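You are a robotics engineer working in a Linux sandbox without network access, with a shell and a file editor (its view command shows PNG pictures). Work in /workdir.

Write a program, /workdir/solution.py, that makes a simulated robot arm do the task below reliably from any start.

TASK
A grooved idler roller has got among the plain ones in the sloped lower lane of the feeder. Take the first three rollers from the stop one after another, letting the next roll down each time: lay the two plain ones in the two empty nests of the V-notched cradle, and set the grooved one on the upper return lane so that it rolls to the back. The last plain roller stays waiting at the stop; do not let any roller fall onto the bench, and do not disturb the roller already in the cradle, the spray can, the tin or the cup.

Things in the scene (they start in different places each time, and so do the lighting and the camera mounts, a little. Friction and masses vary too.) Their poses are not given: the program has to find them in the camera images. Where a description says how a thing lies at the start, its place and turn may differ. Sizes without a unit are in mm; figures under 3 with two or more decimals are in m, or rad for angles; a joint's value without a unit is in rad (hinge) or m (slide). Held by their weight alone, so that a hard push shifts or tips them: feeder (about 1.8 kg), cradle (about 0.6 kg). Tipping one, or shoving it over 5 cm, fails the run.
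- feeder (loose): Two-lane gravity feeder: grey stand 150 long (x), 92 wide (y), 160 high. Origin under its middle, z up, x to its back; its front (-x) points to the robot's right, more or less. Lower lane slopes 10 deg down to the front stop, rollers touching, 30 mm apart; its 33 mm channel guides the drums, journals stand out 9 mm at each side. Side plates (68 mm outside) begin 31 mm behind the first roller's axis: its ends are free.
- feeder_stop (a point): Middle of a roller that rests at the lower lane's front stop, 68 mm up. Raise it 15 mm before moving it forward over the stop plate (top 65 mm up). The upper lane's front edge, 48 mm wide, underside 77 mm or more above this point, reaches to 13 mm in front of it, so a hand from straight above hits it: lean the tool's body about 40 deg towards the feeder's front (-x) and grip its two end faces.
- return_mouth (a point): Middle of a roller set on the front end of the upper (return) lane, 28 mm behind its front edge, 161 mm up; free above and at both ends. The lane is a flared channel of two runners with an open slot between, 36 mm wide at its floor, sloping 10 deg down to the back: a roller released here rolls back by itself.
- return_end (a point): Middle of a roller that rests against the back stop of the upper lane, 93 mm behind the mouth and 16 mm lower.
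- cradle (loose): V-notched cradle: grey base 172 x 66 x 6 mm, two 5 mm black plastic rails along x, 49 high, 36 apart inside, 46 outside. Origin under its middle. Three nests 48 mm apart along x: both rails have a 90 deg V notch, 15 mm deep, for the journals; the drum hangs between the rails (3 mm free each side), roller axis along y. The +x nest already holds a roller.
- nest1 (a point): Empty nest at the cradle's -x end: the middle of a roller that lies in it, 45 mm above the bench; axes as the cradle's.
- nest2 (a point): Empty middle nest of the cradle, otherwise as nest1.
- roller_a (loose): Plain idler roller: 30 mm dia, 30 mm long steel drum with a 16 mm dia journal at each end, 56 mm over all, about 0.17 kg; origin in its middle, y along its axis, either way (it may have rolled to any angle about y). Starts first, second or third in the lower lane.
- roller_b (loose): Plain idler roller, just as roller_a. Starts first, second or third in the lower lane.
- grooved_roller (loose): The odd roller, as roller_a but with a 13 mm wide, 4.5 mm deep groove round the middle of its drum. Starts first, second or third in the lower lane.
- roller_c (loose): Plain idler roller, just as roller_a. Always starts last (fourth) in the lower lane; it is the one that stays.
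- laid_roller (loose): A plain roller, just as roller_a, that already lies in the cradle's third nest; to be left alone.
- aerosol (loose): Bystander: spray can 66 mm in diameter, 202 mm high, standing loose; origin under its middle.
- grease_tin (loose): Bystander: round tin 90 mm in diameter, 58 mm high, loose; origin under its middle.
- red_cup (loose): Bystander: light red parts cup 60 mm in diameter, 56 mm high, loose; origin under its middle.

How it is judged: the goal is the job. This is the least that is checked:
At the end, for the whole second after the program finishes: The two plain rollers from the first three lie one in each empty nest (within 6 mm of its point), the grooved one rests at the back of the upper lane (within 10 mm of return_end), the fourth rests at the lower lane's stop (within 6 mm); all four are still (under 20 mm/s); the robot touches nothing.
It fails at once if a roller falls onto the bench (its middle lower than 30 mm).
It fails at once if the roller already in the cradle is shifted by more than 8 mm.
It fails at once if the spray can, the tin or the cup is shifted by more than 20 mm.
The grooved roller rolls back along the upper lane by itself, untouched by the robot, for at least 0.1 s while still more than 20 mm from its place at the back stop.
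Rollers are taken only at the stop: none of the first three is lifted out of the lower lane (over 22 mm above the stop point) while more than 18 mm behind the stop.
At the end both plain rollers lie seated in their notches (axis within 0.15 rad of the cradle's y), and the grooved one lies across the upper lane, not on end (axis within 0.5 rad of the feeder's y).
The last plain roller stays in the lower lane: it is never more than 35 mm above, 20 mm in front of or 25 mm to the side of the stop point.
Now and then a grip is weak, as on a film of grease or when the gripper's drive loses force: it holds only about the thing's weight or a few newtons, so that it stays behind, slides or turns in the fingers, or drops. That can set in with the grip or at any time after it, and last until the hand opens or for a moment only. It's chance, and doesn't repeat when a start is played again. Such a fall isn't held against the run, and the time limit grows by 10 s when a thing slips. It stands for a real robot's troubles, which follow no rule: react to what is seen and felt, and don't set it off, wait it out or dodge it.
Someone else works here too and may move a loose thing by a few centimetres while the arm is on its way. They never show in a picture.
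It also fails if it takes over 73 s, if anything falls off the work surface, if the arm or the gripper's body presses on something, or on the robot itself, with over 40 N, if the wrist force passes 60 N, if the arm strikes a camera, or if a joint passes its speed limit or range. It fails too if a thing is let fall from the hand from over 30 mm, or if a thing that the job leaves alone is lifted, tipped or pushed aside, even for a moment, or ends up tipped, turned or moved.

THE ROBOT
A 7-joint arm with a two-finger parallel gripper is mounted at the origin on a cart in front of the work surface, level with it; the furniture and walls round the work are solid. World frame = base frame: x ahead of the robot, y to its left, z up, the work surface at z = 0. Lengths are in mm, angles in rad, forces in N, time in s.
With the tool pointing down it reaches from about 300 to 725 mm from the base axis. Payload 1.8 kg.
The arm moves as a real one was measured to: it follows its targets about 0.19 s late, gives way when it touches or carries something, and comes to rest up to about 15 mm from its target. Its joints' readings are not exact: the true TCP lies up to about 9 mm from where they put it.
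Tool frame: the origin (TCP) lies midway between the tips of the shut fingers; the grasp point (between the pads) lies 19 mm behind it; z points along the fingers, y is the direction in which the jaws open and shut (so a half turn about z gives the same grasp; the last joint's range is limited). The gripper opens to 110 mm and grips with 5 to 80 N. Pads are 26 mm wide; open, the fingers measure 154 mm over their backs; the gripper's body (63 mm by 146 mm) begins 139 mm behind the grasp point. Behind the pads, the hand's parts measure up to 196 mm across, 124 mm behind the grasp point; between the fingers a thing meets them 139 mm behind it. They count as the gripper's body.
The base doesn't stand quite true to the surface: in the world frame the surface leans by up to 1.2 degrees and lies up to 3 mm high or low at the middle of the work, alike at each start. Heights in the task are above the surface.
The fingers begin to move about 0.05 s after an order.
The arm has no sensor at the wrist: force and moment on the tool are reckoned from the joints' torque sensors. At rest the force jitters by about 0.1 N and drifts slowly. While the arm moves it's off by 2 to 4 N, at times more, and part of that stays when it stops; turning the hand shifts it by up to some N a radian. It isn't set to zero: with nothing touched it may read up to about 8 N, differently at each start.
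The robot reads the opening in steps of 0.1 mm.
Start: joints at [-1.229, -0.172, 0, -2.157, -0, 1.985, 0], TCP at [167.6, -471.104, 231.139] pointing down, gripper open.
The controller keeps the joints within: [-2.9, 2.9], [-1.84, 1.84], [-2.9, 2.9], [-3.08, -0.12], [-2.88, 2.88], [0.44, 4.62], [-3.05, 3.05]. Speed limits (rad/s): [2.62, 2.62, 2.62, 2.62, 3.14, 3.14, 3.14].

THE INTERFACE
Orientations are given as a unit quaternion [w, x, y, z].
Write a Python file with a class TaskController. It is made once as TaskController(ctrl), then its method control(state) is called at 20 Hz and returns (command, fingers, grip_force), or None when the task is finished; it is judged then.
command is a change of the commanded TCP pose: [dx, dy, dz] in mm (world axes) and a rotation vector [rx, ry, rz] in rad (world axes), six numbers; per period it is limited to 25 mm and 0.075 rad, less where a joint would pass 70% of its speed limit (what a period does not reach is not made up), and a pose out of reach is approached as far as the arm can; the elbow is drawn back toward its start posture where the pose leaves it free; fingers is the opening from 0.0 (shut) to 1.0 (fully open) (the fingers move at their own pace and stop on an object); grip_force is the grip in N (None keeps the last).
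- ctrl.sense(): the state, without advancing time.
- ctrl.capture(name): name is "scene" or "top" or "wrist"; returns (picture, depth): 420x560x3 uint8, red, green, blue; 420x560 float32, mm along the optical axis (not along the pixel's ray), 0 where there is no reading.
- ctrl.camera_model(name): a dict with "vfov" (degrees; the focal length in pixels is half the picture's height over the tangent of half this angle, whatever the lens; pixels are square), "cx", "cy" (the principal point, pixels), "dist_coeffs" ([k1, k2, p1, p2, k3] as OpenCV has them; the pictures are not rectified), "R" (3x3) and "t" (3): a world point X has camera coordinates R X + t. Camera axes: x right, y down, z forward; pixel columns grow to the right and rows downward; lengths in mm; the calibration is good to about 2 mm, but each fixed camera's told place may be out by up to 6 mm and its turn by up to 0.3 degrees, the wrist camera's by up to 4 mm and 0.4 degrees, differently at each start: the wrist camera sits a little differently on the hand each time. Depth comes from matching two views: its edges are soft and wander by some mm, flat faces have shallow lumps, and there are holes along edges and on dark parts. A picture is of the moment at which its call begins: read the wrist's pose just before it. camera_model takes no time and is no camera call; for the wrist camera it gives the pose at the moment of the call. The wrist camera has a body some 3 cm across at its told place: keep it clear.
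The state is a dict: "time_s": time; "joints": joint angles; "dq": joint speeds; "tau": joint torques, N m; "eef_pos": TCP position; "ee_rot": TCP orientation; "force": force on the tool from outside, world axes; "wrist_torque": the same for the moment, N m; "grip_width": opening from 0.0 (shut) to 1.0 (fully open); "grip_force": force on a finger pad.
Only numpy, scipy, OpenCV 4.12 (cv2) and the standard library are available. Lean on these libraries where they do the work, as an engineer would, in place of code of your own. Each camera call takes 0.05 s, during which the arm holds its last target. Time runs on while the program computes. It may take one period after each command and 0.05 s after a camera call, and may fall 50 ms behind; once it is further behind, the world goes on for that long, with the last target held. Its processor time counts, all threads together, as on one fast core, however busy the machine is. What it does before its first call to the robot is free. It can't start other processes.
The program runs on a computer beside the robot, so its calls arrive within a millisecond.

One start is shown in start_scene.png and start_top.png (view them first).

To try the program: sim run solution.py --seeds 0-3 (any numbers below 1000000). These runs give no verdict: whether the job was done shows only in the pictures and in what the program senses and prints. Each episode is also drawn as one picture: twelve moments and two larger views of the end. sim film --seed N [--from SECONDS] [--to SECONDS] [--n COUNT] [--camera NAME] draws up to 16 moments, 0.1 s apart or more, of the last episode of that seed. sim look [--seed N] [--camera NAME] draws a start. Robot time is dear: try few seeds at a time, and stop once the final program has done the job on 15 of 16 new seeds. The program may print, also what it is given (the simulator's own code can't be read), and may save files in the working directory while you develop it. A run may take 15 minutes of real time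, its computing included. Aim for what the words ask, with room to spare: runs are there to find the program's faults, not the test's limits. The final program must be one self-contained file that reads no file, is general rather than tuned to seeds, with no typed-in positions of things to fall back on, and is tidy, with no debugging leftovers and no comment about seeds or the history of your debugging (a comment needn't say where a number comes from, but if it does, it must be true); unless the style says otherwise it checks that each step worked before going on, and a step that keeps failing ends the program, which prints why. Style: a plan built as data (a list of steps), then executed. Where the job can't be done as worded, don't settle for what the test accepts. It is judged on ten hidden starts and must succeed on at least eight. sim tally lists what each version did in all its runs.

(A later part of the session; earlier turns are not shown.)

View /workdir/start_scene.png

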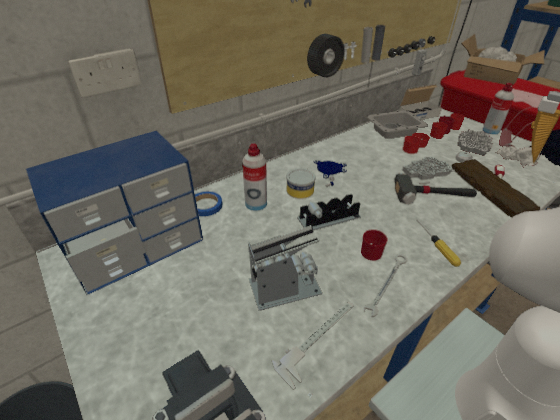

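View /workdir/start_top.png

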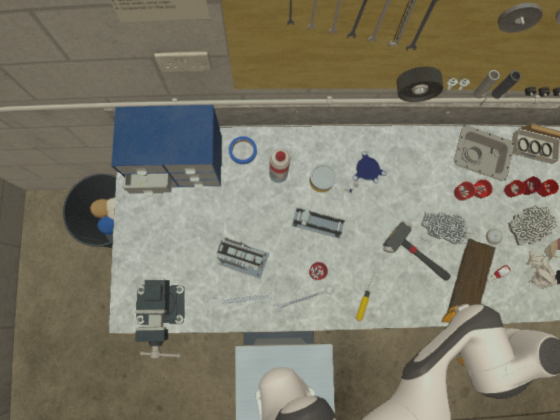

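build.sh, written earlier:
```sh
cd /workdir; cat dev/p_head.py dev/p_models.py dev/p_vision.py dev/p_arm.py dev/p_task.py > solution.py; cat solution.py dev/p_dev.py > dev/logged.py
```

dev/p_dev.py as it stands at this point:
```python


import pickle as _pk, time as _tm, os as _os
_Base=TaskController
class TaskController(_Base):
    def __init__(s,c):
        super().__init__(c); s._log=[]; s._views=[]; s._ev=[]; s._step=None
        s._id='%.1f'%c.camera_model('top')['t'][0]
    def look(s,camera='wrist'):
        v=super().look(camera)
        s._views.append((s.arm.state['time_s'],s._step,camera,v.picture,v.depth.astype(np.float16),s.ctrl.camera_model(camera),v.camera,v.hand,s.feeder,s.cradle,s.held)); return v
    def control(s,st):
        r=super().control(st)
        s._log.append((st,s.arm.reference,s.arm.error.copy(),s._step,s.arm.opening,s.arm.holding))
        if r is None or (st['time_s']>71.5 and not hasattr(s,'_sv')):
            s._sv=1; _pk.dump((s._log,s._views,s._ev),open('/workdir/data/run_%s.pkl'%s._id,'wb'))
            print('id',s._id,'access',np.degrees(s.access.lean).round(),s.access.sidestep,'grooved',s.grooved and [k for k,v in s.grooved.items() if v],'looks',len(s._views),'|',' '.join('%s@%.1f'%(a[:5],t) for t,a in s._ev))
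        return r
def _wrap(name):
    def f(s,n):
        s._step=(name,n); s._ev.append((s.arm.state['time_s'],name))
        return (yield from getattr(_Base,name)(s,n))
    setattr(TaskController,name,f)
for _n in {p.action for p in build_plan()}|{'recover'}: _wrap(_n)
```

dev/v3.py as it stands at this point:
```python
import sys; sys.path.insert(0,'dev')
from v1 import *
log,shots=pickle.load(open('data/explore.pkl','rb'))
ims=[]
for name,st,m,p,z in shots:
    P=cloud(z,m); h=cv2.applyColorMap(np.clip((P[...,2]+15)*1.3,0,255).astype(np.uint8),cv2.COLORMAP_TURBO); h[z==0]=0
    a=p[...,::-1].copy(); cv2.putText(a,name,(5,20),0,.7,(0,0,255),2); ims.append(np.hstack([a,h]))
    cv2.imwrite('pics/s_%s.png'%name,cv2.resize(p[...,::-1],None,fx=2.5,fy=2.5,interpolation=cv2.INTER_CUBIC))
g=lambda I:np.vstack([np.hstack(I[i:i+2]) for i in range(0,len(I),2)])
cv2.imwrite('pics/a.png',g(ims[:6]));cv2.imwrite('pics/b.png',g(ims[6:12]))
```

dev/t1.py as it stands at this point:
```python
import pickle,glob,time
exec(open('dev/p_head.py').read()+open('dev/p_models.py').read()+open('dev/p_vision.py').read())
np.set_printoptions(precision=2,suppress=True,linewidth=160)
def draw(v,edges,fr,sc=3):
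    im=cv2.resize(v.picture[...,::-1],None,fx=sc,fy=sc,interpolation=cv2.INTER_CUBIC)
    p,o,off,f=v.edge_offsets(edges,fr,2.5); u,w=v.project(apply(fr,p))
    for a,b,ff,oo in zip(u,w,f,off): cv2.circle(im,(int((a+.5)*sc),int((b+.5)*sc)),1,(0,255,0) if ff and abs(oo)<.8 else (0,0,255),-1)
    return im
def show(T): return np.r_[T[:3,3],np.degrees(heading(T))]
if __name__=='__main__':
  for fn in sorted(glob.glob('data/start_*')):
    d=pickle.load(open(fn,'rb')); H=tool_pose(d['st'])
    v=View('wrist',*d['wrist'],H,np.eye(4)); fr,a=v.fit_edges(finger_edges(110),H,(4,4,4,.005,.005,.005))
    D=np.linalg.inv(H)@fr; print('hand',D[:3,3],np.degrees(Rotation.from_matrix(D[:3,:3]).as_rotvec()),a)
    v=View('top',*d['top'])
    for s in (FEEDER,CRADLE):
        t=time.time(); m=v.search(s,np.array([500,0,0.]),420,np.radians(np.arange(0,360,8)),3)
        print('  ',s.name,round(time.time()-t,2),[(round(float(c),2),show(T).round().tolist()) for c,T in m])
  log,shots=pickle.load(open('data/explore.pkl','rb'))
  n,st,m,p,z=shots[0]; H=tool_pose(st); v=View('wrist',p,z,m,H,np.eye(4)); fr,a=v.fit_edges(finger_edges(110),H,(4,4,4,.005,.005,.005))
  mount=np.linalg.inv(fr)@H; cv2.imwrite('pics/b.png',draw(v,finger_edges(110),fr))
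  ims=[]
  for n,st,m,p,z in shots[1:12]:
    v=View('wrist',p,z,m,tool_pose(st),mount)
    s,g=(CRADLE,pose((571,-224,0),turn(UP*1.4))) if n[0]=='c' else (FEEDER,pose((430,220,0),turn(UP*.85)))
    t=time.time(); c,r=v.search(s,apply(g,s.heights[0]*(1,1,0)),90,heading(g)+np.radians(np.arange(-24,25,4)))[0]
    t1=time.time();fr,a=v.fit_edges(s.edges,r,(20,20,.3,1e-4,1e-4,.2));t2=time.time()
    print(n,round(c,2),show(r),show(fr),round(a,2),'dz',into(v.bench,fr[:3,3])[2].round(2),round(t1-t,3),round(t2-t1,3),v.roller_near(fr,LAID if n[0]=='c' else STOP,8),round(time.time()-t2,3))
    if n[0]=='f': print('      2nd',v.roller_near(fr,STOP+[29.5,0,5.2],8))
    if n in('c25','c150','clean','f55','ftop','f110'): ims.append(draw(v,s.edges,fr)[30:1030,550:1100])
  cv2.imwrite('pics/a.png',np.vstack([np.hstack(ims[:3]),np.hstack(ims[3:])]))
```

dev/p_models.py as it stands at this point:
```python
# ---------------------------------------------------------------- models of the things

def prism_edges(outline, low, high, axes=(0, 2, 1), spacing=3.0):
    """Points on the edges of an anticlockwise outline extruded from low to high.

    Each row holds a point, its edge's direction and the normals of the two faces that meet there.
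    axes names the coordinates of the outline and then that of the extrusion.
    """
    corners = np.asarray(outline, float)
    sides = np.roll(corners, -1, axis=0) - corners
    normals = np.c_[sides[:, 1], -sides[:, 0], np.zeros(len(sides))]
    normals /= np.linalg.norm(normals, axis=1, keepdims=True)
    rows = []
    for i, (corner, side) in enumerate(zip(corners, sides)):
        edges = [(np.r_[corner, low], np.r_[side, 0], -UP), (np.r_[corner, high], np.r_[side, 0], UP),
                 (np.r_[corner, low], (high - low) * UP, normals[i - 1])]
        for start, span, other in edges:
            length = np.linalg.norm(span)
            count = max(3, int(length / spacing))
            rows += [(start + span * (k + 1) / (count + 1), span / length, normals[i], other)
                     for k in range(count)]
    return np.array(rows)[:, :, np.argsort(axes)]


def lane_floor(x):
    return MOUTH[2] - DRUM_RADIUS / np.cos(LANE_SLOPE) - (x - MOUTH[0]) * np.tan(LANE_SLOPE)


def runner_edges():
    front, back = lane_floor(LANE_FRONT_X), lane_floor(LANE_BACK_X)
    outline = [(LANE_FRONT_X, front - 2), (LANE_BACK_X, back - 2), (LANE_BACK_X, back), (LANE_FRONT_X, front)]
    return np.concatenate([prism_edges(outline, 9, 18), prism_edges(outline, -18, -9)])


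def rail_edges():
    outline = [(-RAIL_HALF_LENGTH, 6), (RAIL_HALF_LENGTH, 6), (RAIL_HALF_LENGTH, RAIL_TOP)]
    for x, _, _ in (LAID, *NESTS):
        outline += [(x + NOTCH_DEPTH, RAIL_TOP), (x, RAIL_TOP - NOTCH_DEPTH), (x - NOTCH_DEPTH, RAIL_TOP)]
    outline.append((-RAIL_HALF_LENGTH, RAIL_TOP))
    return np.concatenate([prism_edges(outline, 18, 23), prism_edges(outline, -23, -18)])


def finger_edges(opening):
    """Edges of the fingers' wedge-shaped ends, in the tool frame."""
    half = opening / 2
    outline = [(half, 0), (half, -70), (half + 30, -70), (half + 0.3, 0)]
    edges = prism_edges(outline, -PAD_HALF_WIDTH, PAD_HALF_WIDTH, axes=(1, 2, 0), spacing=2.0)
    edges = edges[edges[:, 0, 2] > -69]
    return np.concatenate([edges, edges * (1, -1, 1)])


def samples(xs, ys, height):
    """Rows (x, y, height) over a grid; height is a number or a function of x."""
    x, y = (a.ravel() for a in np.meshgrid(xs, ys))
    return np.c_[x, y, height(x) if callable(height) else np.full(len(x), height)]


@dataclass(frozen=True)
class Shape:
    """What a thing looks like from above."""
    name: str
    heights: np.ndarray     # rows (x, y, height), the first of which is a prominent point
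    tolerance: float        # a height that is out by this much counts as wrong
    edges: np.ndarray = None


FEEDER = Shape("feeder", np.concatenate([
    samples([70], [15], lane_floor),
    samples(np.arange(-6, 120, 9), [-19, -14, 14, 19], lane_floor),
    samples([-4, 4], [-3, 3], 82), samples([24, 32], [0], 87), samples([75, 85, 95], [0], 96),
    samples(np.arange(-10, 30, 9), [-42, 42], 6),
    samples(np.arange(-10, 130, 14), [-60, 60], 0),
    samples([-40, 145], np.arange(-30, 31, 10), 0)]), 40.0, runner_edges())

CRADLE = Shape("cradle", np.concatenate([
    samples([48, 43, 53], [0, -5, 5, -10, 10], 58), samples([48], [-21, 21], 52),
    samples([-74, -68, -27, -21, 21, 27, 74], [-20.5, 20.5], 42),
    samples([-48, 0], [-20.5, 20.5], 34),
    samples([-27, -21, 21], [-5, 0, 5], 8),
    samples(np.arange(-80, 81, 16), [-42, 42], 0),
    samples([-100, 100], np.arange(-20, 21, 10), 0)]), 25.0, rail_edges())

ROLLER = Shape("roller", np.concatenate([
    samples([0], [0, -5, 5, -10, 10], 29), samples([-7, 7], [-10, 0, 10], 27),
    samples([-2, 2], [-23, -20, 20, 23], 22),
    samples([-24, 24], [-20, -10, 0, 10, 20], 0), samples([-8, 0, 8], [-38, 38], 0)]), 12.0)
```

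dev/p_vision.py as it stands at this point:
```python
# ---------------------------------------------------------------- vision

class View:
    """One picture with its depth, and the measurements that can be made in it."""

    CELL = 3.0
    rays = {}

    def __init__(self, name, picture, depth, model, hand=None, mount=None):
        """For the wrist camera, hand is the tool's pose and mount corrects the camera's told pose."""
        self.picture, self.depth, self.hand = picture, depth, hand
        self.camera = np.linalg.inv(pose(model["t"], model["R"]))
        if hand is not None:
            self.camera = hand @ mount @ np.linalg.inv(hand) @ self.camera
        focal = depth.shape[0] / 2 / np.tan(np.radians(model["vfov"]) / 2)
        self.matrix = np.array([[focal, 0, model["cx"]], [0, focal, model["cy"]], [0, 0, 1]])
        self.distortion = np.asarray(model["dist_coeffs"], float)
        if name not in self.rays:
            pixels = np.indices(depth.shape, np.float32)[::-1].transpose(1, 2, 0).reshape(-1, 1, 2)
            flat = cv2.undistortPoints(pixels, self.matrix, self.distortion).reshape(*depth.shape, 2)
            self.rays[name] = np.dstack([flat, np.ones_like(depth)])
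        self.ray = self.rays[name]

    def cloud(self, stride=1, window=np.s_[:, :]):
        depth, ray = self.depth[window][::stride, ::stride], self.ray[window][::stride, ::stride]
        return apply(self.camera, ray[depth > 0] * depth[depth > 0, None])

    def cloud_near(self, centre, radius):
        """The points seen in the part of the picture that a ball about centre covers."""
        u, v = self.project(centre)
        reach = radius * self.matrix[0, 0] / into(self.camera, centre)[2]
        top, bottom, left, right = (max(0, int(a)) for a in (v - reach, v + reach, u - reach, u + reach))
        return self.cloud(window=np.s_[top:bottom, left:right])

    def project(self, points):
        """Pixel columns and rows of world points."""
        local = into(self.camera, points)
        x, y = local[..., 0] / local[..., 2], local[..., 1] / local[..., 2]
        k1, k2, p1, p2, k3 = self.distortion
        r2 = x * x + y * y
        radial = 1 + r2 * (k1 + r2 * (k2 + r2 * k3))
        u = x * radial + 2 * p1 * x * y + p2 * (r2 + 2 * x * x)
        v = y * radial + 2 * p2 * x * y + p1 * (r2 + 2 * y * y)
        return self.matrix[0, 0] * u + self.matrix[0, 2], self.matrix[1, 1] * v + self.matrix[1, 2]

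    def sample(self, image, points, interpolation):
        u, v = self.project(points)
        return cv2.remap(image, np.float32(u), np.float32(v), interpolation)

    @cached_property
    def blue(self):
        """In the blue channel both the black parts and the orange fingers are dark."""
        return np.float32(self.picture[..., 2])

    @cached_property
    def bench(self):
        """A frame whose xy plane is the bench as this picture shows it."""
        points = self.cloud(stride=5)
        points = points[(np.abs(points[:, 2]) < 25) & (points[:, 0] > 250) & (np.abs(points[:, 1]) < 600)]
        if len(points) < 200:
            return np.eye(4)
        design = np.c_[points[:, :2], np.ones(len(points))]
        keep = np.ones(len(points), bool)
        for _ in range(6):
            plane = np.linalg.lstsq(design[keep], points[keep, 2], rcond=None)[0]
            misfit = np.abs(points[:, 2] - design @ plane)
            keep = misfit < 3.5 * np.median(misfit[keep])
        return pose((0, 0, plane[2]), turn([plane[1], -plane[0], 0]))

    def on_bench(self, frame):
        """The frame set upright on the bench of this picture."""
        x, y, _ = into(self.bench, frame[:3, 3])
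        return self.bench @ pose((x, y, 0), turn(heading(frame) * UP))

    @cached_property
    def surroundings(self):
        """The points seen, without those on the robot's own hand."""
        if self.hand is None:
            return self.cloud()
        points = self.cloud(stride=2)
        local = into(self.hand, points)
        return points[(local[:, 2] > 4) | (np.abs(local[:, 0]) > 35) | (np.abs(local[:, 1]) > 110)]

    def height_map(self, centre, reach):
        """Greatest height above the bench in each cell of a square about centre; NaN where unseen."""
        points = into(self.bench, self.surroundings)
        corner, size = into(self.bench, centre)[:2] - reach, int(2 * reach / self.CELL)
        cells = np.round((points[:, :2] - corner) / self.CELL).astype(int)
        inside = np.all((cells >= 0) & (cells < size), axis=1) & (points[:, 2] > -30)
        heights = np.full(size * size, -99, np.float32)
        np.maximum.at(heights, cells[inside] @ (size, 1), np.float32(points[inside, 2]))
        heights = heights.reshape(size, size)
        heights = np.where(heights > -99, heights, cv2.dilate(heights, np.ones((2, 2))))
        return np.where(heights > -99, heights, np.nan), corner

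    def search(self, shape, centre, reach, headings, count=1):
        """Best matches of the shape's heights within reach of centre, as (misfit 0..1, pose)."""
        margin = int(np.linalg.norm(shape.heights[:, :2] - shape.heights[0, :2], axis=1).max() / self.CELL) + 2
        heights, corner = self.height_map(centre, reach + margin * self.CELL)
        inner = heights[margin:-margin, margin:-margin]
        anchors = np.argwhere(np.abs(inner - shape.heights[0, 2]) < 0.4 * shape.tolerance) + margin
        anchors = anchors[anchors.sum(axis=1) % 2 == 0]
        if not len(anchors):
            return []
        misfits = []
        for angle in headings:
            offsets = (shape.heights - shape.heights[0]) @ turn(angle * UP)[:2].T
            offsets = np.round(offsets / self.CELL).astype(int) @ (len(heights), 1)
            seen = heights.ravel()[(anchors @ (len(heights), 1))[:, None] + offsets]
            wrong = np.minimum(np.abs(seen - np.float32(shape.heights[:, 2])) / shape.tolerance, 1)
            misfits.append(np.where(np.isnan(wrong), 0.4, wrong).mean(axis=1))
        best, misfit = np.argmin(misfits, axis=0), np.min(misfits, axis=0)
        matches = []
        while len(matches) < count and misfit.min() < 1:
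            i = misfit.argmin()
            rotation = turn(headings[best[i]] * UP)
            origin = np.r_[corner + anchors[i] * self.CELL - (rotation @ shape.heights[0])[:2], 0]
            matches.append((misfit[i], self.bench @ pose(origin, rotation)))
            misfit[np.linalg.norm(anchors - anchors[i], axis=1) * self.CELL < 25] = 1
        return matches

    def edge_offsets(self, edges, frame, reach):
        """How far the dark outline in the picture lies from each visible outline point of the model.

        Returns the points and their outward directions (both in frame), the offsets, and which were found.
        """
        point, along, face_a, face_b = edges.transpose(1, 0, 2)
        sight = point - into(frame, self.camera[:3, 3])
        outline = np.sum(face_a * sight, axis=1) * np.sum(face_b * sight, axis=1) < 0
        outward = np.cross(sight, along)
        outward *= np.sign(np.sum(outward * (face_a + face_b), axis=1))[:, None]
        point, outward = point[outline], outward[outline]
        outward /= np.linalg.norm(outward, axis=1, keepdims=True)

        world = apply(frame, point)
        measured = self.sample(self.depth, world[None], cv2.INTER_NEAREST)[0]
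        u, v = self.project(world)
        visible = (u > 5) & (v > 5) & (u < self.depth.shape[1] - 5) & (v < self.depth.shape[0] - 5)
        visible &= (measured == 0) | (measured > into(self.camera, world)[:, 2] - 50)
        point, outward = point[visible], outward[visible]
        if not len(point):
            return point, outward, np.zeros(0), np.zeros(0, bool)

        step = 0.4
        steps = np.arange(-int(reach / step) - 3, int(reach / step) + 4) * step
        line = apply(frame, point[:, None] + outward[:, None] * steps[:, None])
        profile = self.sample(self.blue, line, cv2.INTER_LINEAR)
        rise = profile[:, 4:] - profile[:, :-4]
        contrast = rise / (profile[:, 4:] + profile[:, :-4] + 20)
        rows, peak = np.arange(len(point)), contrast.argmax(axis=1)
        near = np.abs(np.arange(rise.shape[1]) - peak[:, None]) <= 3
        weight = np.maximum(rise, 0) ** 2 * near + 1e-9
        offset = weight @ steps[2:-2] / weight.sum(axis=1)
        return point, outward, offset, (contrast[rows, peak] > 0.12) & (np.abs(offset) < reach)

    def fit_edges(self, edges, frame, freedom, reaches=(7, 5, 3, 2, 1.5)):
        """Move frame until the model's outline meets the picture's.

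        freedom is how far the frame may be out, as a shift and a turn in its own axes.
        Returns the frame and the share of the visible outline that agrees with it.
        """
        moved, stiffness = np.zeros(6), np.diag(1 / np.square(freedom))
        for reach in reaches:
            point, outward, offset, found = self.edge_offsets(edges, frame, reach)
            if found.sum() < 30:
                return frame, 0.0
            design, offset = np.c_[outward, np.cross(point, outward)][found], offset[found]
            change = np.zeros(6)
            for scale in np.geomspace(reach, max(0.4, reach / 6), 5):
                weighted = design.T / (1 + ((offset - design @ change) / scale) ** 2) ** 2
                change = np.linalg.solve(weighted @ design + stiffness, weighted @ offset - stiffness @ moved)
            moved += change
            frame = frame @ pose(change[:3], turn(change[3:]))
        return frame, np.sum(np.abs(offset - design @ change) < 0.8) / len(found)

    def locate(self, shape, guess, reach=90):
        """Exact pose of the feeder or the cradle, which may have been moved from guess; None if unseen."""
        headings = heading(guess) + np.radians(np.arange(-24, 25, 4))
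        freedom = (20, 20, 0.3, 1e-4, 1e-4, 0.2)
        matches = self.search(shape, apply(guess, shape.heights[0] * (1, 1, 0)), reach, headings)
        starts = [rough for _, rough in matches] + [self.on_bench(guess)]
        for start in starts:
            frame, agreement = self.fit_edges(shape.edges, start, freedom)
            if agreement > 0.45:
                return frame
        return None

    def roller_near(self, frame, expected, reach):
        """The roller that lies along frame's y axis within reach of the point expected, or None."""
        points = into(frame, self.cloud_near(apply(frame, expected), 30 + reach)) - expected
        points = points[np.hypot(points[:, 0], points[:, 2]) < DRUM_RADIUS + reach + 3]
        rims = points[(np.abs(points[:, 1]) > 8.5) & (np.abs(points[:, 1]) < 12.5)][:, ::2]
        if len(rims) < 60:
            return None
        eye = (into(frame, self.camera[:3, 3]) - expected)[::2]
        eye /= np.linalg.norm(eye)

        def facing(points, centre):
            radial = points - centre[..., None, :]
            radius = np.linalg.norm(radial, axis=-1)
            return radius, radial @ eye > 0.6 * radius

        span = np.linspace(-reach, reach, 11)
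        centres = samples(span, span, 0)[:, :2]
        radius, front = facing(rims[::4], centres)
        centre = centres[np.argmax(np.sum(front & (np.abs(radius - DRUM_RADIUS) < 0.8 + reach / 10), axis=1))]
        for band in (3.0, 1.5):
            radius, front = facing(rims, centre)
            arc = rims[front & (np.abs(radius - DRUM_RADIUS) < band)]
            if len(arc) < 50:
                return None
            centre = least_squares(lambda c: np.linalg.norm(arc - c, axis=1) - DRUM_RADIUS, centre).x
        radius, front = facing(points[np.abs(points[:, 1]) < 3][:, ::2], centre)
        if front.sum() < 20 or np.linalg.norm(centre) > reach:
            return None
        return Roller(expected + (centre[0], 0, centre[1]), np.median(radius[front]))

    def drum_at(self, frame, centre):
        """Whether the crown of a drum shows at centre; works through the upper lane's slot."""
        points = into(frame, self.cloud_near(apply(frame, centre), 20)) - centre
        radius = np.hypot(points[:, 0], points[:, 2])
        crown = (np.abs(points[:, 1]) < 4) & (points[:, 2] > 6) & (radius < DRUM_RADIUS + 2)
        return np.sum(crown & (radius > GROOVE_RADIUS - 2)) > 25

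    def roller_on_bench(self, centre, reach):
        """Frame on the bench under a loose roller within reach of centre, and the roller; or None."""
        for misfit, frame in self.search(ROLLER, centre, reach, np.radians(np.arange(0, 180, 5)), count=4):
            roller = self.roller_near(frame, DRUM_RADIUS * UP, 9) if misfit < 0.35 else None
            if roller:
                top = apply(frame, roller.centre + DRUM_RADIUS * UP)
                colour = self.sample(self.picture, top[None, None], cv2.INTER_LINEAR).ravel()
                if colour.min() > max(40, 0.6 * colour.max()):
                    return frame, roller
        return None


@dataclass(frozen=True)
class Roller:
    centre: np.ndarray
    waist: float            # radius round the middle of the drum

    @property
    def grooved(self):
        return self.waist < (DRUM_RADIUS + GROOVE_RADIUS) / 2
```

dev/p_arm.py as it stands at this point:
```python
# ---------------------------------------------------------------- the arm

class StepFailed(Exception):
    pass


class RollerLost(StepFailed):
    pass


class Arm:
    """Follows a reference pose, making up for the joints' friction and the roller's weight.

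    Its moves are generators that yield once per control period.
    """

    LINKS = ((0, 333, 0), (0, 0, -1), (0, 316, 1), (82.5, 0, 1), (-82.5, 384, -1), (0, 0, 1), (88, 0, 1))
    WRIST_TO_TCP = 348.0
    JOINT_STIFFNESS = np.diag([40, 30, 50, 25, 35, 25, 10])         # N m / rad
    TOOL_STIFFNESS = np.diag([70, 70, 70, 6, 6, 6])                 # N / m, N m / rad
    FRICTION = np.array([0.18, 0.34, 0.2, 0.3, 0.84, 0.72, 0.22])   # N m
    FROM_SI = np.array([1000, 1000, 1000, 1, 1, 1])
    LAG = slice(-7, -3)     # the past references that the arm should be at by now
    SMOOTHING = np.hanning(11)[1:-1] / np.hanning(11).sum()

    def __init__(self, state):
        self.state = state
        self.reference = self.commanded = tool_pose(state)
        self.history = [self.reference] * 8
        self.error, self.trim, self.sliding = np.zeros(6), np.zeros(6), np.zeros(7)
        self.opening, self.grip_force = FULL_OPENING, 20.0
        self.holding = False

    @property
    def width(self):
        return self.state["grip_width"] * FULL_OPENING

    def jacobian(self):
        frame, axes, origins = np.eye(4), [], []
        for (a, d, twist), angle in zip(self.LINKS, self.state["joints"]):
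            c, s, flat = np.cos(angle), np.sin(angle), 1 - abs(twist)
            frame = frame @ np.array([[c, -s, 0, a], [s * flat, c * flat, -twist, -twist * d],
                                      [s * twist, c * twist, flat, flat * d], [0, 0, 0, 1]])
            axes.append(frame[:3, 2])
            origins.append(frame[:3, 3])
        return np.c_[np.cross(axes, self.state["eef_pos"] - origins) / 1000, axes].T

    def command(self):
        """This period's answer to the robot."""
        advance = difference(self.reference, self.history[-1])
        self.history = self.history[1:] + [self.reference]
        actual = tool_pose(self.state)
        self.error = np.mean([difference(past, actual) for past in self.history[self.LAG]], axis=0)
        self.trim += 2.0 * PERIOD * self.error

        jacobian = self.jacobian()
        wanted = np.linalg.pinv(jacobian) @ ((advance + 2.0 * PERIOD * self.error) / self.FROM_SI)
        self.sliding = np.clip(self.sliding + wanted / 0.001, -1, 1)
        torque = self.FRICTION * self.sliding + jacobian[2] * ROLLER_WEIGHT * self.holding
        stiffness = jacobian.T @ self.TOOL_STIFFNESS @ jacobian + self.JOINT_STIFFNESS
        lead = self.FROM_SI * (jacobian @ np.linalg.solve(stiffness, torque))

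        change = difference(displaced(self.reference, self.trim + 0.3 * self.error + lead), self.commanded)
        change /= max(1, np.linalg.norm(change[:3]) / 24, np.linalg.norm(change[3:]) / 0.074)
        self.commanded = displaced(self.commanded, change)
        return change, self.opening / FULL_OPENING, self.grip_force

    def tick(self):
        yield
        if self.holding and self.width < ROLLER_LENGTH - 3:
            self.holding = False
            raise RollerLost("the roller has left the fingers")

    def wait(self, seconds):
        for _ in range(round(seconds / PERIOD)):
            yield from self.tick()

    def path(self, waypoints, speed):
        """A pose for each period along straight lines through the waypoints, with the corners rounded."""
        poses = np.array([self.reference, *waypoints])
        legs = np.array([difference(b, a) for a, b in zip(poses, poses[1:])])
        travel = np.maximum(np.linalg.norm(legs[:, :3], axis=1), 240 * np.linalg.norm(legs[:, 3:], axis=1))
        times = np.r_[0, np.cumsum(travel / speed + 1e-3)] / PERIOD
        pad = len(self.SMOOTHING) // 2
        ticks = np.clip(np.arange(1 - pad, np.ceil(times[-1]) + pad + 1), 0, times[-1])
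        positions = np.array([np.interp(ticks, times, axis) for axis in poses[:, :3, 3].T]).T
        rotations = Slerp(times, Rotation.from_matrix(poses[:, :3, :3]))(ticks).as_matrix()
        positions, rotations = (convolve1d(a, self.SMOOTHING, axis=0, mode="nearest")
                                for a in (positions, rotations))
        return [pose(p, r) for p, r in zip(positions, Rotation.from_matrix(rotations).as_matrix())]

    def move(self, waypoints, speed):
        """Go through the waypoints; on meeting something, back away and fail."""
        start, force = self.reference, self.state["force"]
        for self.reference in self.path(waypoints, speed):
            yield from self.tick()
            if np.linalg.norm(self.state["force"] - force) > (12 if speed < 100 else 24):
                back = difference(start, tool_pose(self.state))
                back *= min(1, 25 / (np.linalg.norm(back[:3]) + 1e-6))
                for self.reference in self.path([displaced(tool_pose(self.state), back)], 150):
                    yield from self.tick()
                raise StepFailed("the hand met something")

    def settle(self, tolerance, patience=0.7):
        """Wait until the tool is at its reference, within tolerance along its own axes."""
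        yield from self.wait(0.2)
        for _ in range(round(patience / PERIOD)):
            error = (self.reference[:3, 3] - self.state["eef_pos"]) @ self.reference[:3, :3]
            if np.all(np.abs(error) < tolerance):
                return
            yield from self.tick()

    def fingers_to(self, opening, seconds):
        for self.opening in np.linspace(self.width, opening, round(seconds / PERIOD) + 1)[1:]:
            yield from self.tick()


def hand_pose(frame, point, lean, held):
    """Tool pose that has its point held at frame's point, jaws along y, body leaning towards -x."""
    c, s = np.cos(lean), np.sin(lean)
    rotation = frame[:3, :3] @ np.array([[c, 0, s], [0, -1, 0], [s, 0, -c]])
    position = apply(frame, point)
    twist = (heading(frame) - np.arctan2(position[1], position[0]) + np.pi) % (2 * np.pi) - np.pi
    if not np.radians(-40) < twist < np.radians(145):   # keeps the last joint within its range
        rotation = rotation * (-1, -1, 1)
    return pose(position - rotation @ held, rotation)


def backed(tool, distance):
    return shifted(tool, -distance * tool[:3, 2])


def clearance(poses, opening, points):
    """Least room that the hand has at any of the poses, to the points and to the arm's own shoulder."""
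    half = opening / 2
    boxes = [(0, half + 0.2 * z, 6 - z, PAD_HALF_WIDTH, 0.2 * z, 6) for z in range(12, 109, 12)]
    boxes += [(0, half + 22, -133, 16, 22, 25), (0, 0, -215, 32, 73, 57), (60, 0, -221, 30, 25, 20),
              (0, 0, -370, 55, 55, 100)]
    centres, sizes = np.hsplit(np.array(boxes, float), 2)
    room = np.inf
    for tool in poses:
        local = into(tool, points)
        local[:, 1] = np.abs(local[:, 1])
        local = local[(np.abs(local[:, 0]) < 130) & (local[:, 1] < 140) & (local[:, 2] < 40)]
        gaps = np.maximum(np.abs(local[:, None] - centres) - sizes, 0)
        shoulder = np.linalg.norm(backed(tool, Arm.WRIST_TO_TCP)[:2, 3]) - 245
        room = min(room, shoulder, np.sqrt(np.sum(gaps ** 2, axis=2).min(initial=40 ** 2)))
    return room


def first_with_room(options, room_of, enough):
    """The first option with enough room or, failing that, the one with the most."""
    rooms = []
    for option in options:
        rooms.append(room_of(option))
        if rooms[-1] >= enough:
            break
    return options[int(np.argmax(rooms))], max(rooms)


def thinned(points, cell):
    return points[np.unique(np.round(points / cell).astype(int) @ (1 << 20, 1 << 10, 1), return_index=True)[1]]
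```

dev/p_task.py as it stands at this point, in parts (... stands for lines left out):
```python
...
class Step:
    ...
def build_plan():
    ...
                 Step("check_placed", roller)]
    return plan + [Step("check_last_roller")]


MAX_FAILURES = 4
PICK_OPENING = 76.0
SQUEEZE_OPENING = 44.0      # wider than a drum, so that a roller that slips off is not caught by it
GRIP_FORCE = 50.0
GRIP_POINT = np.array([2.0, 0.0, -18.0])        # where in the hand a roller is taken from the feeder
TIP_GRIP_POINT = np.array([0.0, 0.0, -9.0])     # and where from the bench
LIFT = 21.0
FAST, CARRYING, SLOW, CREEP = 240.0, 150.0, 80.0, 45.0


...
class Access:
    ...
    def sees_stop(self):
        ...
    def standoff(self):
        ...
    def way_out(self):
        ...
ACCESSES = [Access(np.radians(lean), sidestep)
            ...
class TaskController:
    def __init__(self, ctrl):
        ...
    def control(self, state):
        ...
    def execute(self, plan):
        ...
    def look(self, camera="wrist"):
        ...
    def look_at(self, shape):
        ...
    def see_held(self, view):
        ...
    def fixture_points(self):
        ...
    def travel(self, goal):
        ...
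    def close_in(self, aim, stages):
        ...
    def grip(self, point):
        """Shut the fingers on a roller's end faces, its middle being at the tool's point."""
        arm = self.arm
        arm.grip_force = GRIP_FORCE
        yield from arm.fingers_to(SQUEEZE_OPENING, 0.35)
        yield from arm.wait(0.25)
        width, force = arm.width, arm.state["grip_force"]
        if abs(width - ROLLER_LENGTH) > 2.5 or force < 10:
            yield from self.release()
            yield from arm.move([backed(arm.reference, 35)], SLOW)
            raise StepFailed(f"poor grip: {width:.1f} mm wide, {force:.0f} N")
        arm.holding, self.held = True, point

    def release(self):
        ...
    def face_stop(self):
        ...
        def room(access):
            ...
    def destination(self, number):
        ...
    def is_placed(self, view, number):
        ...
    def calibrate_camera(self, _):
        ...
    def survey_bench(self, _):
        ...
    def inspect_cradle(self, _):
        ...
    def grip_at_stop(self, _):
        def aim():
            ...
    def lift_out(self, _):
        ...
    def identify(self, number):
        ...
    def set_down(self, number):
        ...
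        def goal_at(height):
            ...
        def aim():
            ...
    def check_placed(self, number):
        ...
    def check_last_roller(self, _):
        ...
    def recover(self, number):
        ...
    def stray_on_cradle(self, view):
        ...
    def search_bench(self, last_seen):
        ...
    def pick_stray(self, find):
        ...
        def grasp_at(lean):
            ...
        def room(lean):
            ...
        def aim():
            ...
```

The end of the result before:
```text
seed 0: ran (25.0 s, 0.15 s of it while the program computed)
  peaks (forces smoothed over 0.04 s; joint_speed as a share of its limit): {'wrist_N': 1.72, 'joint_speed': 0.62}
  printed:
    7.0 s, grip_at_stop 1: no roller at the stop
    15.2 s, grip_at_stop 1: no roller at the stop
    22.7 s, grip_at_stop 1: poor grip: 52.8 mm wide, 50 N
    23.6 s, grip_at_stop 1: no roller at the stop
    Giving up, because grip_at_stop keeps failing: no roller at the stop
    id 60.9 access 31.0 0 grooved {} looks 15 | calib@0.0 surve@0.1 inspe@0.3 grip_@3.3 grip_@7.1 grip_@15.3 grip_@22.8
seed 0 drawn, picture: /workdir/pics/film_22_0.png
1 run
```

```bash
cd /workdir; cat > dev/rv.py <<'E'
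import pickle,sys
exec(open('/workdir/solution.py').read())
np.set_printoptions(precision=2,suppress=True,linewidth=200)
def load(i):
    log,views,ev=pickle.load(open('/workdir/data/run_%s.pkl'%i,'rb')); V=[]
    for t,step,cam,p,z,m,C,H,F,K,held in views:
        v=View(cam,p,z.astype(np.float32),m,H,np.eye(4)); v.camera=C; v.t,v.step,v.F,v.K,v.held=t,step,F,K,held; V.append(v)
    return log,V,ev
def sheet(V,fn='pics/a.png',n=6,crop=np.s_[0:400,130:430],sc=1.1):
    I=[]
    for v in V:
        a=cv2.resize(v.picture[...,::-1][crop],None,fx=sc,fy=sc); cv2.putText(a,'%.1f %s'%(v.t,v.step[0]),(3,15),0,.55,(0,0,255),2); I.append(a)
    I+=[I[0]*0]*(-len(I)%n); cv2.imwrite(fn,np.vstack([np.hstack(I[i:i+n]) for i in range(0,len(I),n)]))
def show(T): return np.r_[T[:3,3],np.degrees(heading(T))]
E
cat > dev/q.py <<'E'
exec(open('dev/rv.py').read())
log,V,ev=load('60.9'); sheet(V[2:])
for v in V[3:]:
    F=v.locate(FEEDER,v.F); print(round(v.t,2),show(F),'stop in tool',into(v.hand,apply(F,STOP)),v.roller_near(F,STOP,8))
for st,ref,e,step,op,h in log:
    if 20.9<st['time_s']<22.4: print(round(st['time_s'],2),round(op,1),round(st['grip_width']*110,1),round(st['grip_force'],1),e[:3],st['force'])
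E
python3 dev/q.py
```

View /workdir/pics/a.png

```text
5.84 [421.9  213.14   1.97  49.91] stop in tool [-0.07 -0.28 55.67] Roller(centre=array([ 0.75,  0.  , 67.28]), waist=np.float64(15.22938473746949))
7.04 [430.5  224.31   2.62  49.95] stop in tool [16.02  0.21 16.82] None
7.94 [438.6  232.48   2.73  49.85] stop in tool [ 3.5  -0.02 72.22] Roller(centre=array([ 5.41,  0.  , 72.28]), waist=np.float64(10.89704085615058))
9.74 [423.48 215.43   3.18  49.99] stop in tool [-21.57  -2.04  -4.43] Roller(centre=array([ 0.55,  0.  , 67.34]), waist=np.float64(14.86388141666086))
11.39 [422.79 213.92   2.91  49.86] stop in tool [ 4.21  1.52 62.9 ] Roller(centre=array([ 0.72,  0.  , 67.1 ]), waist=np.float64(15.101923827600896))
13.14 [422.93 215.3    2.88  49.99] stop in tool [ 2.82 -1.9   9.61] Roller(centre=array([ 0.33,  0.  , 67.06]), waist=np.float64(15.067963330875873))
15.24 [429.96 223.74   2.62  50.06] stop in tool [ 12.09  -2.14 -14.08] None
16.29 [423.05 214.07   3.09  49.87] stop in tool [-16.33   4.82  64.53] Roller(centre=array([ 0.91,  0.  , 67.2 ]), waist=np.float64(15.17733941763535))
17.09 [422.93 214.03   3.06  49.86] stop in tool [ 1.38 -0.27 61.98] Roller(centre=array([ 0.45,  0.  , 67.16]), waist=np.float64(15.220117263577045))
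18.84 [422.93 215.24   2.94  49.99] stop in tool [ 2.74 -1.7   9.61] Roller(centre=array([ 0.52,  0.  , 67.13]), waist=np.float64(14.960580293412633))
20.94 [427.95 221.5    2.66  50.04] stop in tool [  9.07  -0.95 -16.3 ] Roller(centre=array([-7.32,  0.  , 67.15]), waist=np.float64(15.138984155697324))
23.59 [436.81 229.03   3.55  49.77] stop in tool [-0.06  5.78 71.45] None
20.94 71.4 76.0 0.0 [-1.15 -0.05  2.45] [-5.27 -3.95 -8.15]
21.04 66.9 76.0 0.0 [-1.74  0.07  1.64] [-5.25 -4.09 -7.88]
21.09 62.3 73.1 0.0 [-1.98  0.07  1.26] [-5.1  -4.24 -7.8 ]
21.14 57.7 69.1 0.0 [-2.17  0.02  0.94] [-5.29 -4.01 -7.79]
21.19 53.1 64.7 0.0 [-2.31 -0.04  0.67] [-5.27 -4.04 -7.48]
21.24 48.6 60.3 0.0 [-2.41 -0.05  0.48] [-5.38 -4.01 -7.3 ]
21.29 44.0 55.7 1.1 [-2.26 -0.32  0.39] [-6.51 -3.22 -7.25]
21.34 44.0 52.8 50.0 [-2.   -0.54  0.39] [-5.04 -2.86 -8.44]
21.39 44.0 52.8 50.0 [-1.98 -0.56  0.37] [-4.74 -2.9  -8.34]
21.44 44.0 52.8 50.0 [-1.99 -0.55  0.38] [-4.71 -2.63 -8.42]
21.49 44.0 52.8 50.0 [-1.98 -0.57  0.38] [-4.73 -2.6  -8.55]
21.54 44.0 52.8 50.0 [-1.98 -0.55  0.38] [-4.59 -2.71 -8.56]
21.59 76.0 52.8 50.0 [-1.97 -0.55  0.39] [-4.47 -2.76 -8.67]
21.64 76.0 52.8 50.0 [-1.98 -0.54  0.39] [-4.54 -2.58 -8.72]
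21.69 76.0 61.9 0.0 [-1.88 -0.51  0.4 ] [-5.45 -3.42 -7.34]
21.74 76.0 71.0 0.0 [-1.61 -0.31  0.44] [-5.2  -2.97 -7.56]
21.79 76.0 74.2 0.0 [-1.29 -0.09  0.42] [-4.85 -2.41 -7.32]
21.84 76.0 75.4 0.0 [-0.97  0.15  0.39] [-4.77 -2.71 -7.25]
21.89 76.0 75.8 0.0 [-0.69  0.36  0.31] [-4.63 -3.4  -7.31]
21.94 76.0 75.9 0.0 [-0.52  0.51  0.16] [-4.69 -3.04 -6.92]
21.99 76.0 76.0 0.0 [-0.41  0.61  0.02] [-4.9  -2.95 -7.19]
22.04 76.0 76.0 0.0 [-0.39  0.67 -0.15] [-4.94 -2.93 -7.16]
22.09 76.0 76.0 0.0 [-0.41  0.68 -0.22] [-4.89 -2.98 -7.2 ]
22.14 76.0 76.0 0.0 [-0.44  0.6  -0.11] [-4.61 -3.11 -7.5 ]
22.19 76.0 76.0 0.0 [-0.46  0.44  0.29] [-4.42 -2.93 -7.92]
22.24 76.0 76.0 0.0 [-0.52  0.21  1.01] [-5.01 -2.59 -7.92]
22.29 76.0 76.0 0.0 [-0.74 -0.03  1.95] [-4.46 -2.57 -8.2 ]
22.34 76.0 76.0 0.0 [-1.13 -0.18  3.01] [-4.13 -2.9  -8.6 ]
22.39 76.0 76.0 0.0 [-1.71 -0.18  3.98] [-4.2  -2.53 -8.55]
```

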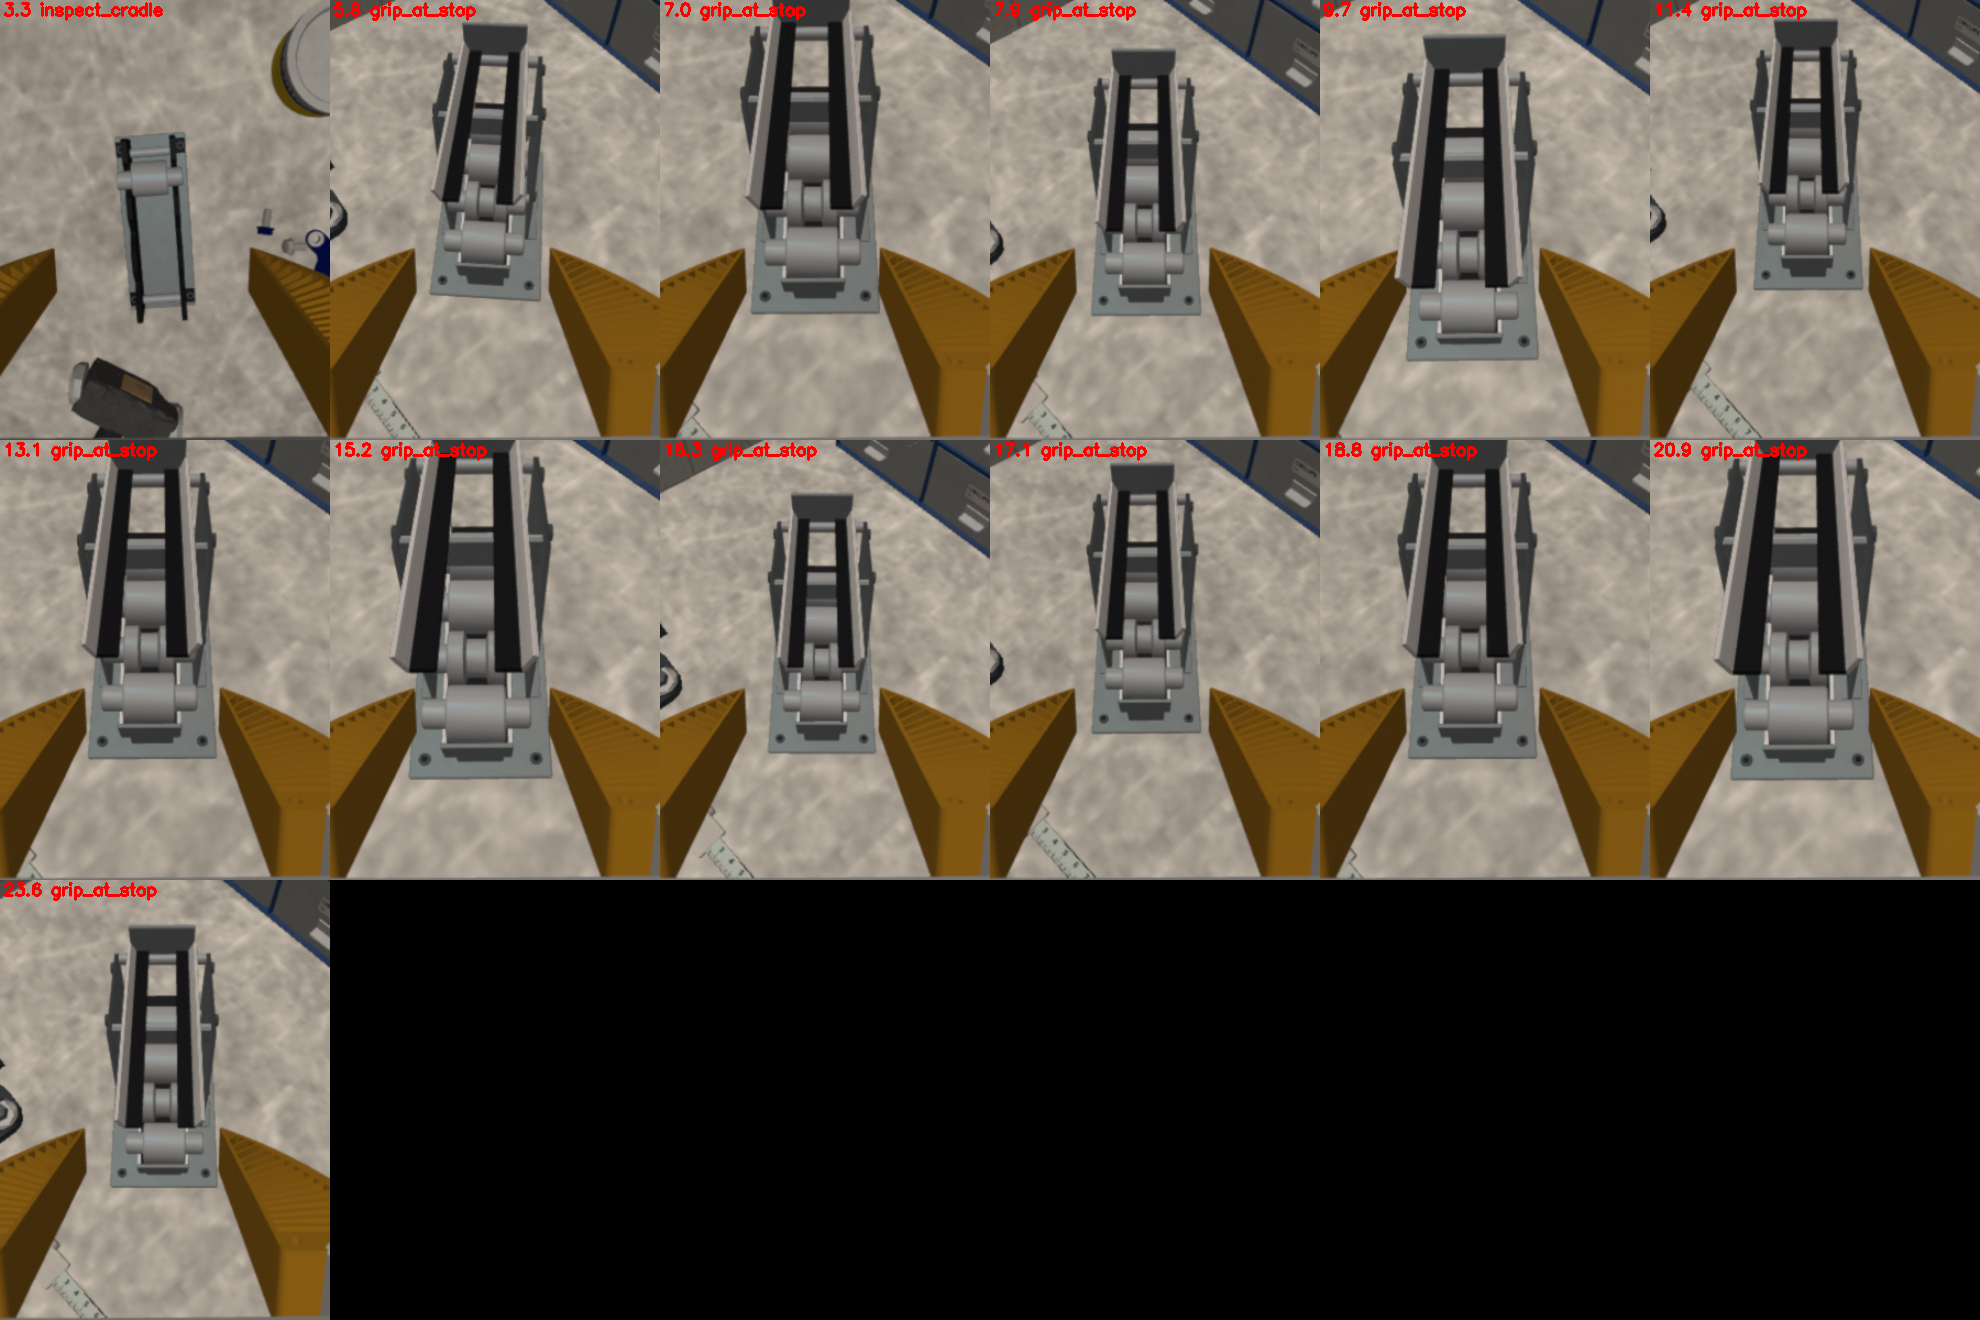

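```bash
cd /workdir; python3 - <<'E'
s=open('dev/p_models.py').read()
s=s.replace("samples(np.arange(-6, 120, 9), [-19, -14, 14, 19], lane_floor),","samples(np.arange(-8, 120, 9), [-16, -13, 13, 16], lane_floor),")
open('dev/p_models.py','w').write(s)
s=open('dev/p_vision.py').read()
a=s.index("        matches = self.search(shape, apply(guess"); b=s.index("    def roller_near")
s=s[:a]+'''        ends = shape.edges[np.abs(shape.edges[:, 1, 1]) > 0.9]

        def ends_met(frame):
            _, _, offset, found = self.edge_offsets(ends, frame, 2.5)
            return np.sum(found / (1 + offset ** 2))

        matches = self.search(shape, apply(guess, shape.heights[0] * (1, 1, 0)), reach, headings)
        for start in [rough for _, rough in matches] + [self.on_bench(guess)]:
            # The long edges don't say where the thing lies along its length; its ends do.
            frame, _ = self.fit_edges(shape.edges, start, freedom, reaches=(7, 5, 3))
            frame = max((frame @ pose((x, 0, 0)) for x in np.arange(-20, 21, 2)), key=ends_met)
            frame, agreement = self.fit_edges(shape.edges, frame, freedom, reaches=(3, 2, 1.5))
            if agreement > 0.45 and ends_met(frame) > 2.5:
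                return frame
        return None

'''+s[b:]
s=s.replace("        if not len(point):\n","        if not len(point):\n")
open('dev/p_vision.py','w').write(s)
s=open('dev/p_arm.py').read()
s=s.replace("self.width < ROLLER_LENGTH - 3","self.width < ROLLER_LENGTH - 7")
open('dev/p_arm.py','w').write(s)
s=open('dev/p_task.py').read()
s=s.replace("GRIP_FORCE = 50.0","GRIP_FORCE = 40.0").replace("if abs(width - ROLLER_LENGTH) > 2.5 or force < 10:","if not -5 < width - ROLLER_LENGTH < 1.5 or force < 10:    # the fingers give a few mm")
open('dev/p_task.py','w').write(s)
E
sh dev/build.sh; cat > dev/q.py <<'E'
exec(open('dev/rv.py').read())
import time
log,V,ev=load('60.9')
for v in V[3:]:
    t=time.process_time(); F=v.locate(FEEDER,v.F@pose((30,-25,0),turn(UP*.15))); t=time.process_time()-t
    r=v.search(FEEDER,apply(F,[70,15,0]),90,heading(F)+np.radians(np.arange(-24,25,4)))[0]
    print(round(v.t,2),round(t,3),show(F),into(F,r[1][:3,3]),v.roller_near(F,STOP,8),[int(v.drum_at(F,STOP+i*QUEUE_PITCH)) for i in range(4)])
v=V[2];F=v.locate(CRADLE,v.K);print(v.roller_near(F,LAID,8))
_,shots=pickle.load(open('data/explore.pkl','rb'))
for n,st,m,p,z in shots[1:6]:
    v=View('wrist',p,z,m,tool_pose(st),np.eye(4)); G=v.locate(CRADLE,F@pose((30,30,0))); print(n,show(G),v.roller_near(G,LAID,8))
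E
OMP_NUM_THREADS=1 python3 dev/q.py
```

```text
5.84 0.081 [421.9  213.14   1.95  49.91] [ 0.   -0.    0.06] Roller(centre=array([ 0.76,  0.  , 67.31]), waist=np.float64(15.235537827972571)) [1, 1, 1, 1]
7.04 0.094 [422.53 215.06   2.71  50.  ] [ 0. -0.  0.] Roller(centre=array([ 0.61,  0.  , 66.93]), waist=np.float64(15.118007425163313)) [1, 1, 1, 1]
7.94 0.074 [422.3  213.58   2.77  49.84] [12.68 -1.07  0.07] Roller(centre=array([ 1.08,  0.  , 67.11]), waist=np.float64(15.001522464077807)) [1, 1, 1, 1]
9.74 0.089 [423.47 215.42   3.18  49.99] [ 8.45 -0.74  0.01] Roller(centre=array([ 0.56,  0.  , 67.34]), waist=np.float64(14.86387054564379)) [1, 1, 1, 1]
11.39 0.082 [422.78 213.92   2.89  49.86] [ 0.   -0.    0.05] Roller(centre=array([ 0.72,  0.  , 67.11]), waist=np.float64(15.10195576364672)) [1, 1, 1, 1]
13.14 0.079 [422.92 215.29   2.88  50.  ] [ 4.23 -0.37  0.01] Roller(centre=array([ 0.34,  0.  , 67.06]), waist=np.float64(15.067962403810743)) [1, 1, 1, 1]
15.24 0.082 [422.76 215.54   2.7   50.06] [ 0. -0.  0.] Roller(centre=array([ 0.77,  0.  , 67.14]), waist=np.float64(15.27075601055164)) [1, 1, 1, 1]
16.29 0.076 [423.06 214.07   3.07  49.87] [ 4.23 -0.36  0.06] Roller(centre=array([ 0.9 ,  0.  , 67.23]), waist=np.float64(15.177527108067617)) [1, 1, 1, 1]
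17.09 0.092 [422.94 214.04   3.04  49.86] [ 4.23 -0.36  0.05] Roller(centre=array([ 0.43,  0.  , 67.18]), waist=np.float64(15.220116367184925)) [1, 1, 1, 1]
18.84 0.077 [422.95 215.28   2.86  49.99] [ 4.23 -0.37  0.09] Roller(centre=array([ 0.48,  0.  , 67.22]), waist=np.float64(14.961013601321186)) [1, 1, 1, 1]
20.94 0.093 [422.78 215.56   2.74  50.03] [8.82 3.48 0.02] Roller(centre=array([ 0.51,  0.  , 67.06]), waist=np.float64(15.185828979982734)) [1, 1, 1, 1]
23.59 0.081 [423.93 213.99   3.54  49.78] [18.48 -2.03  0.09] Roller(centre=array([-0.04,  0.  , 67.08]), waist=np.float64(15.095651422980149)) [1, 1, 1, 1]
Roller(centre=array([47.41,  0.  , 45.04]), waist=np.float64(14.78909977642721))
c150 [ 565.69 -231.73    3.1    82.87] Roller(centre=array([46.98,  0.  , 44.8 ]), waist=np.float64(14.903281805237885))
c60 [ 566.86 -228.35    2.48   83.14] Roller(centre=array([47.35,  0.  , 44.88]), waist=np.float64(14.879075307248758))
c25 [ 566.8  -227.39    1.8    83.23] Roller(centre=array([47.56,  0.  , 45.  ]), waist=np.float64(15.059500223932028))
cside [ 565.35 -220.06    1.25   83.67] Roller(centre=array([48.  ,  0.  , 44.93]), waist=np.float64(15.245669009957316))
clean [ 560.77 -230.6    -2.7    83.15] Roller(centre=array([47.4 ,  0.  , 44.79]), waist=np.float64(15.176441395068561))
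```

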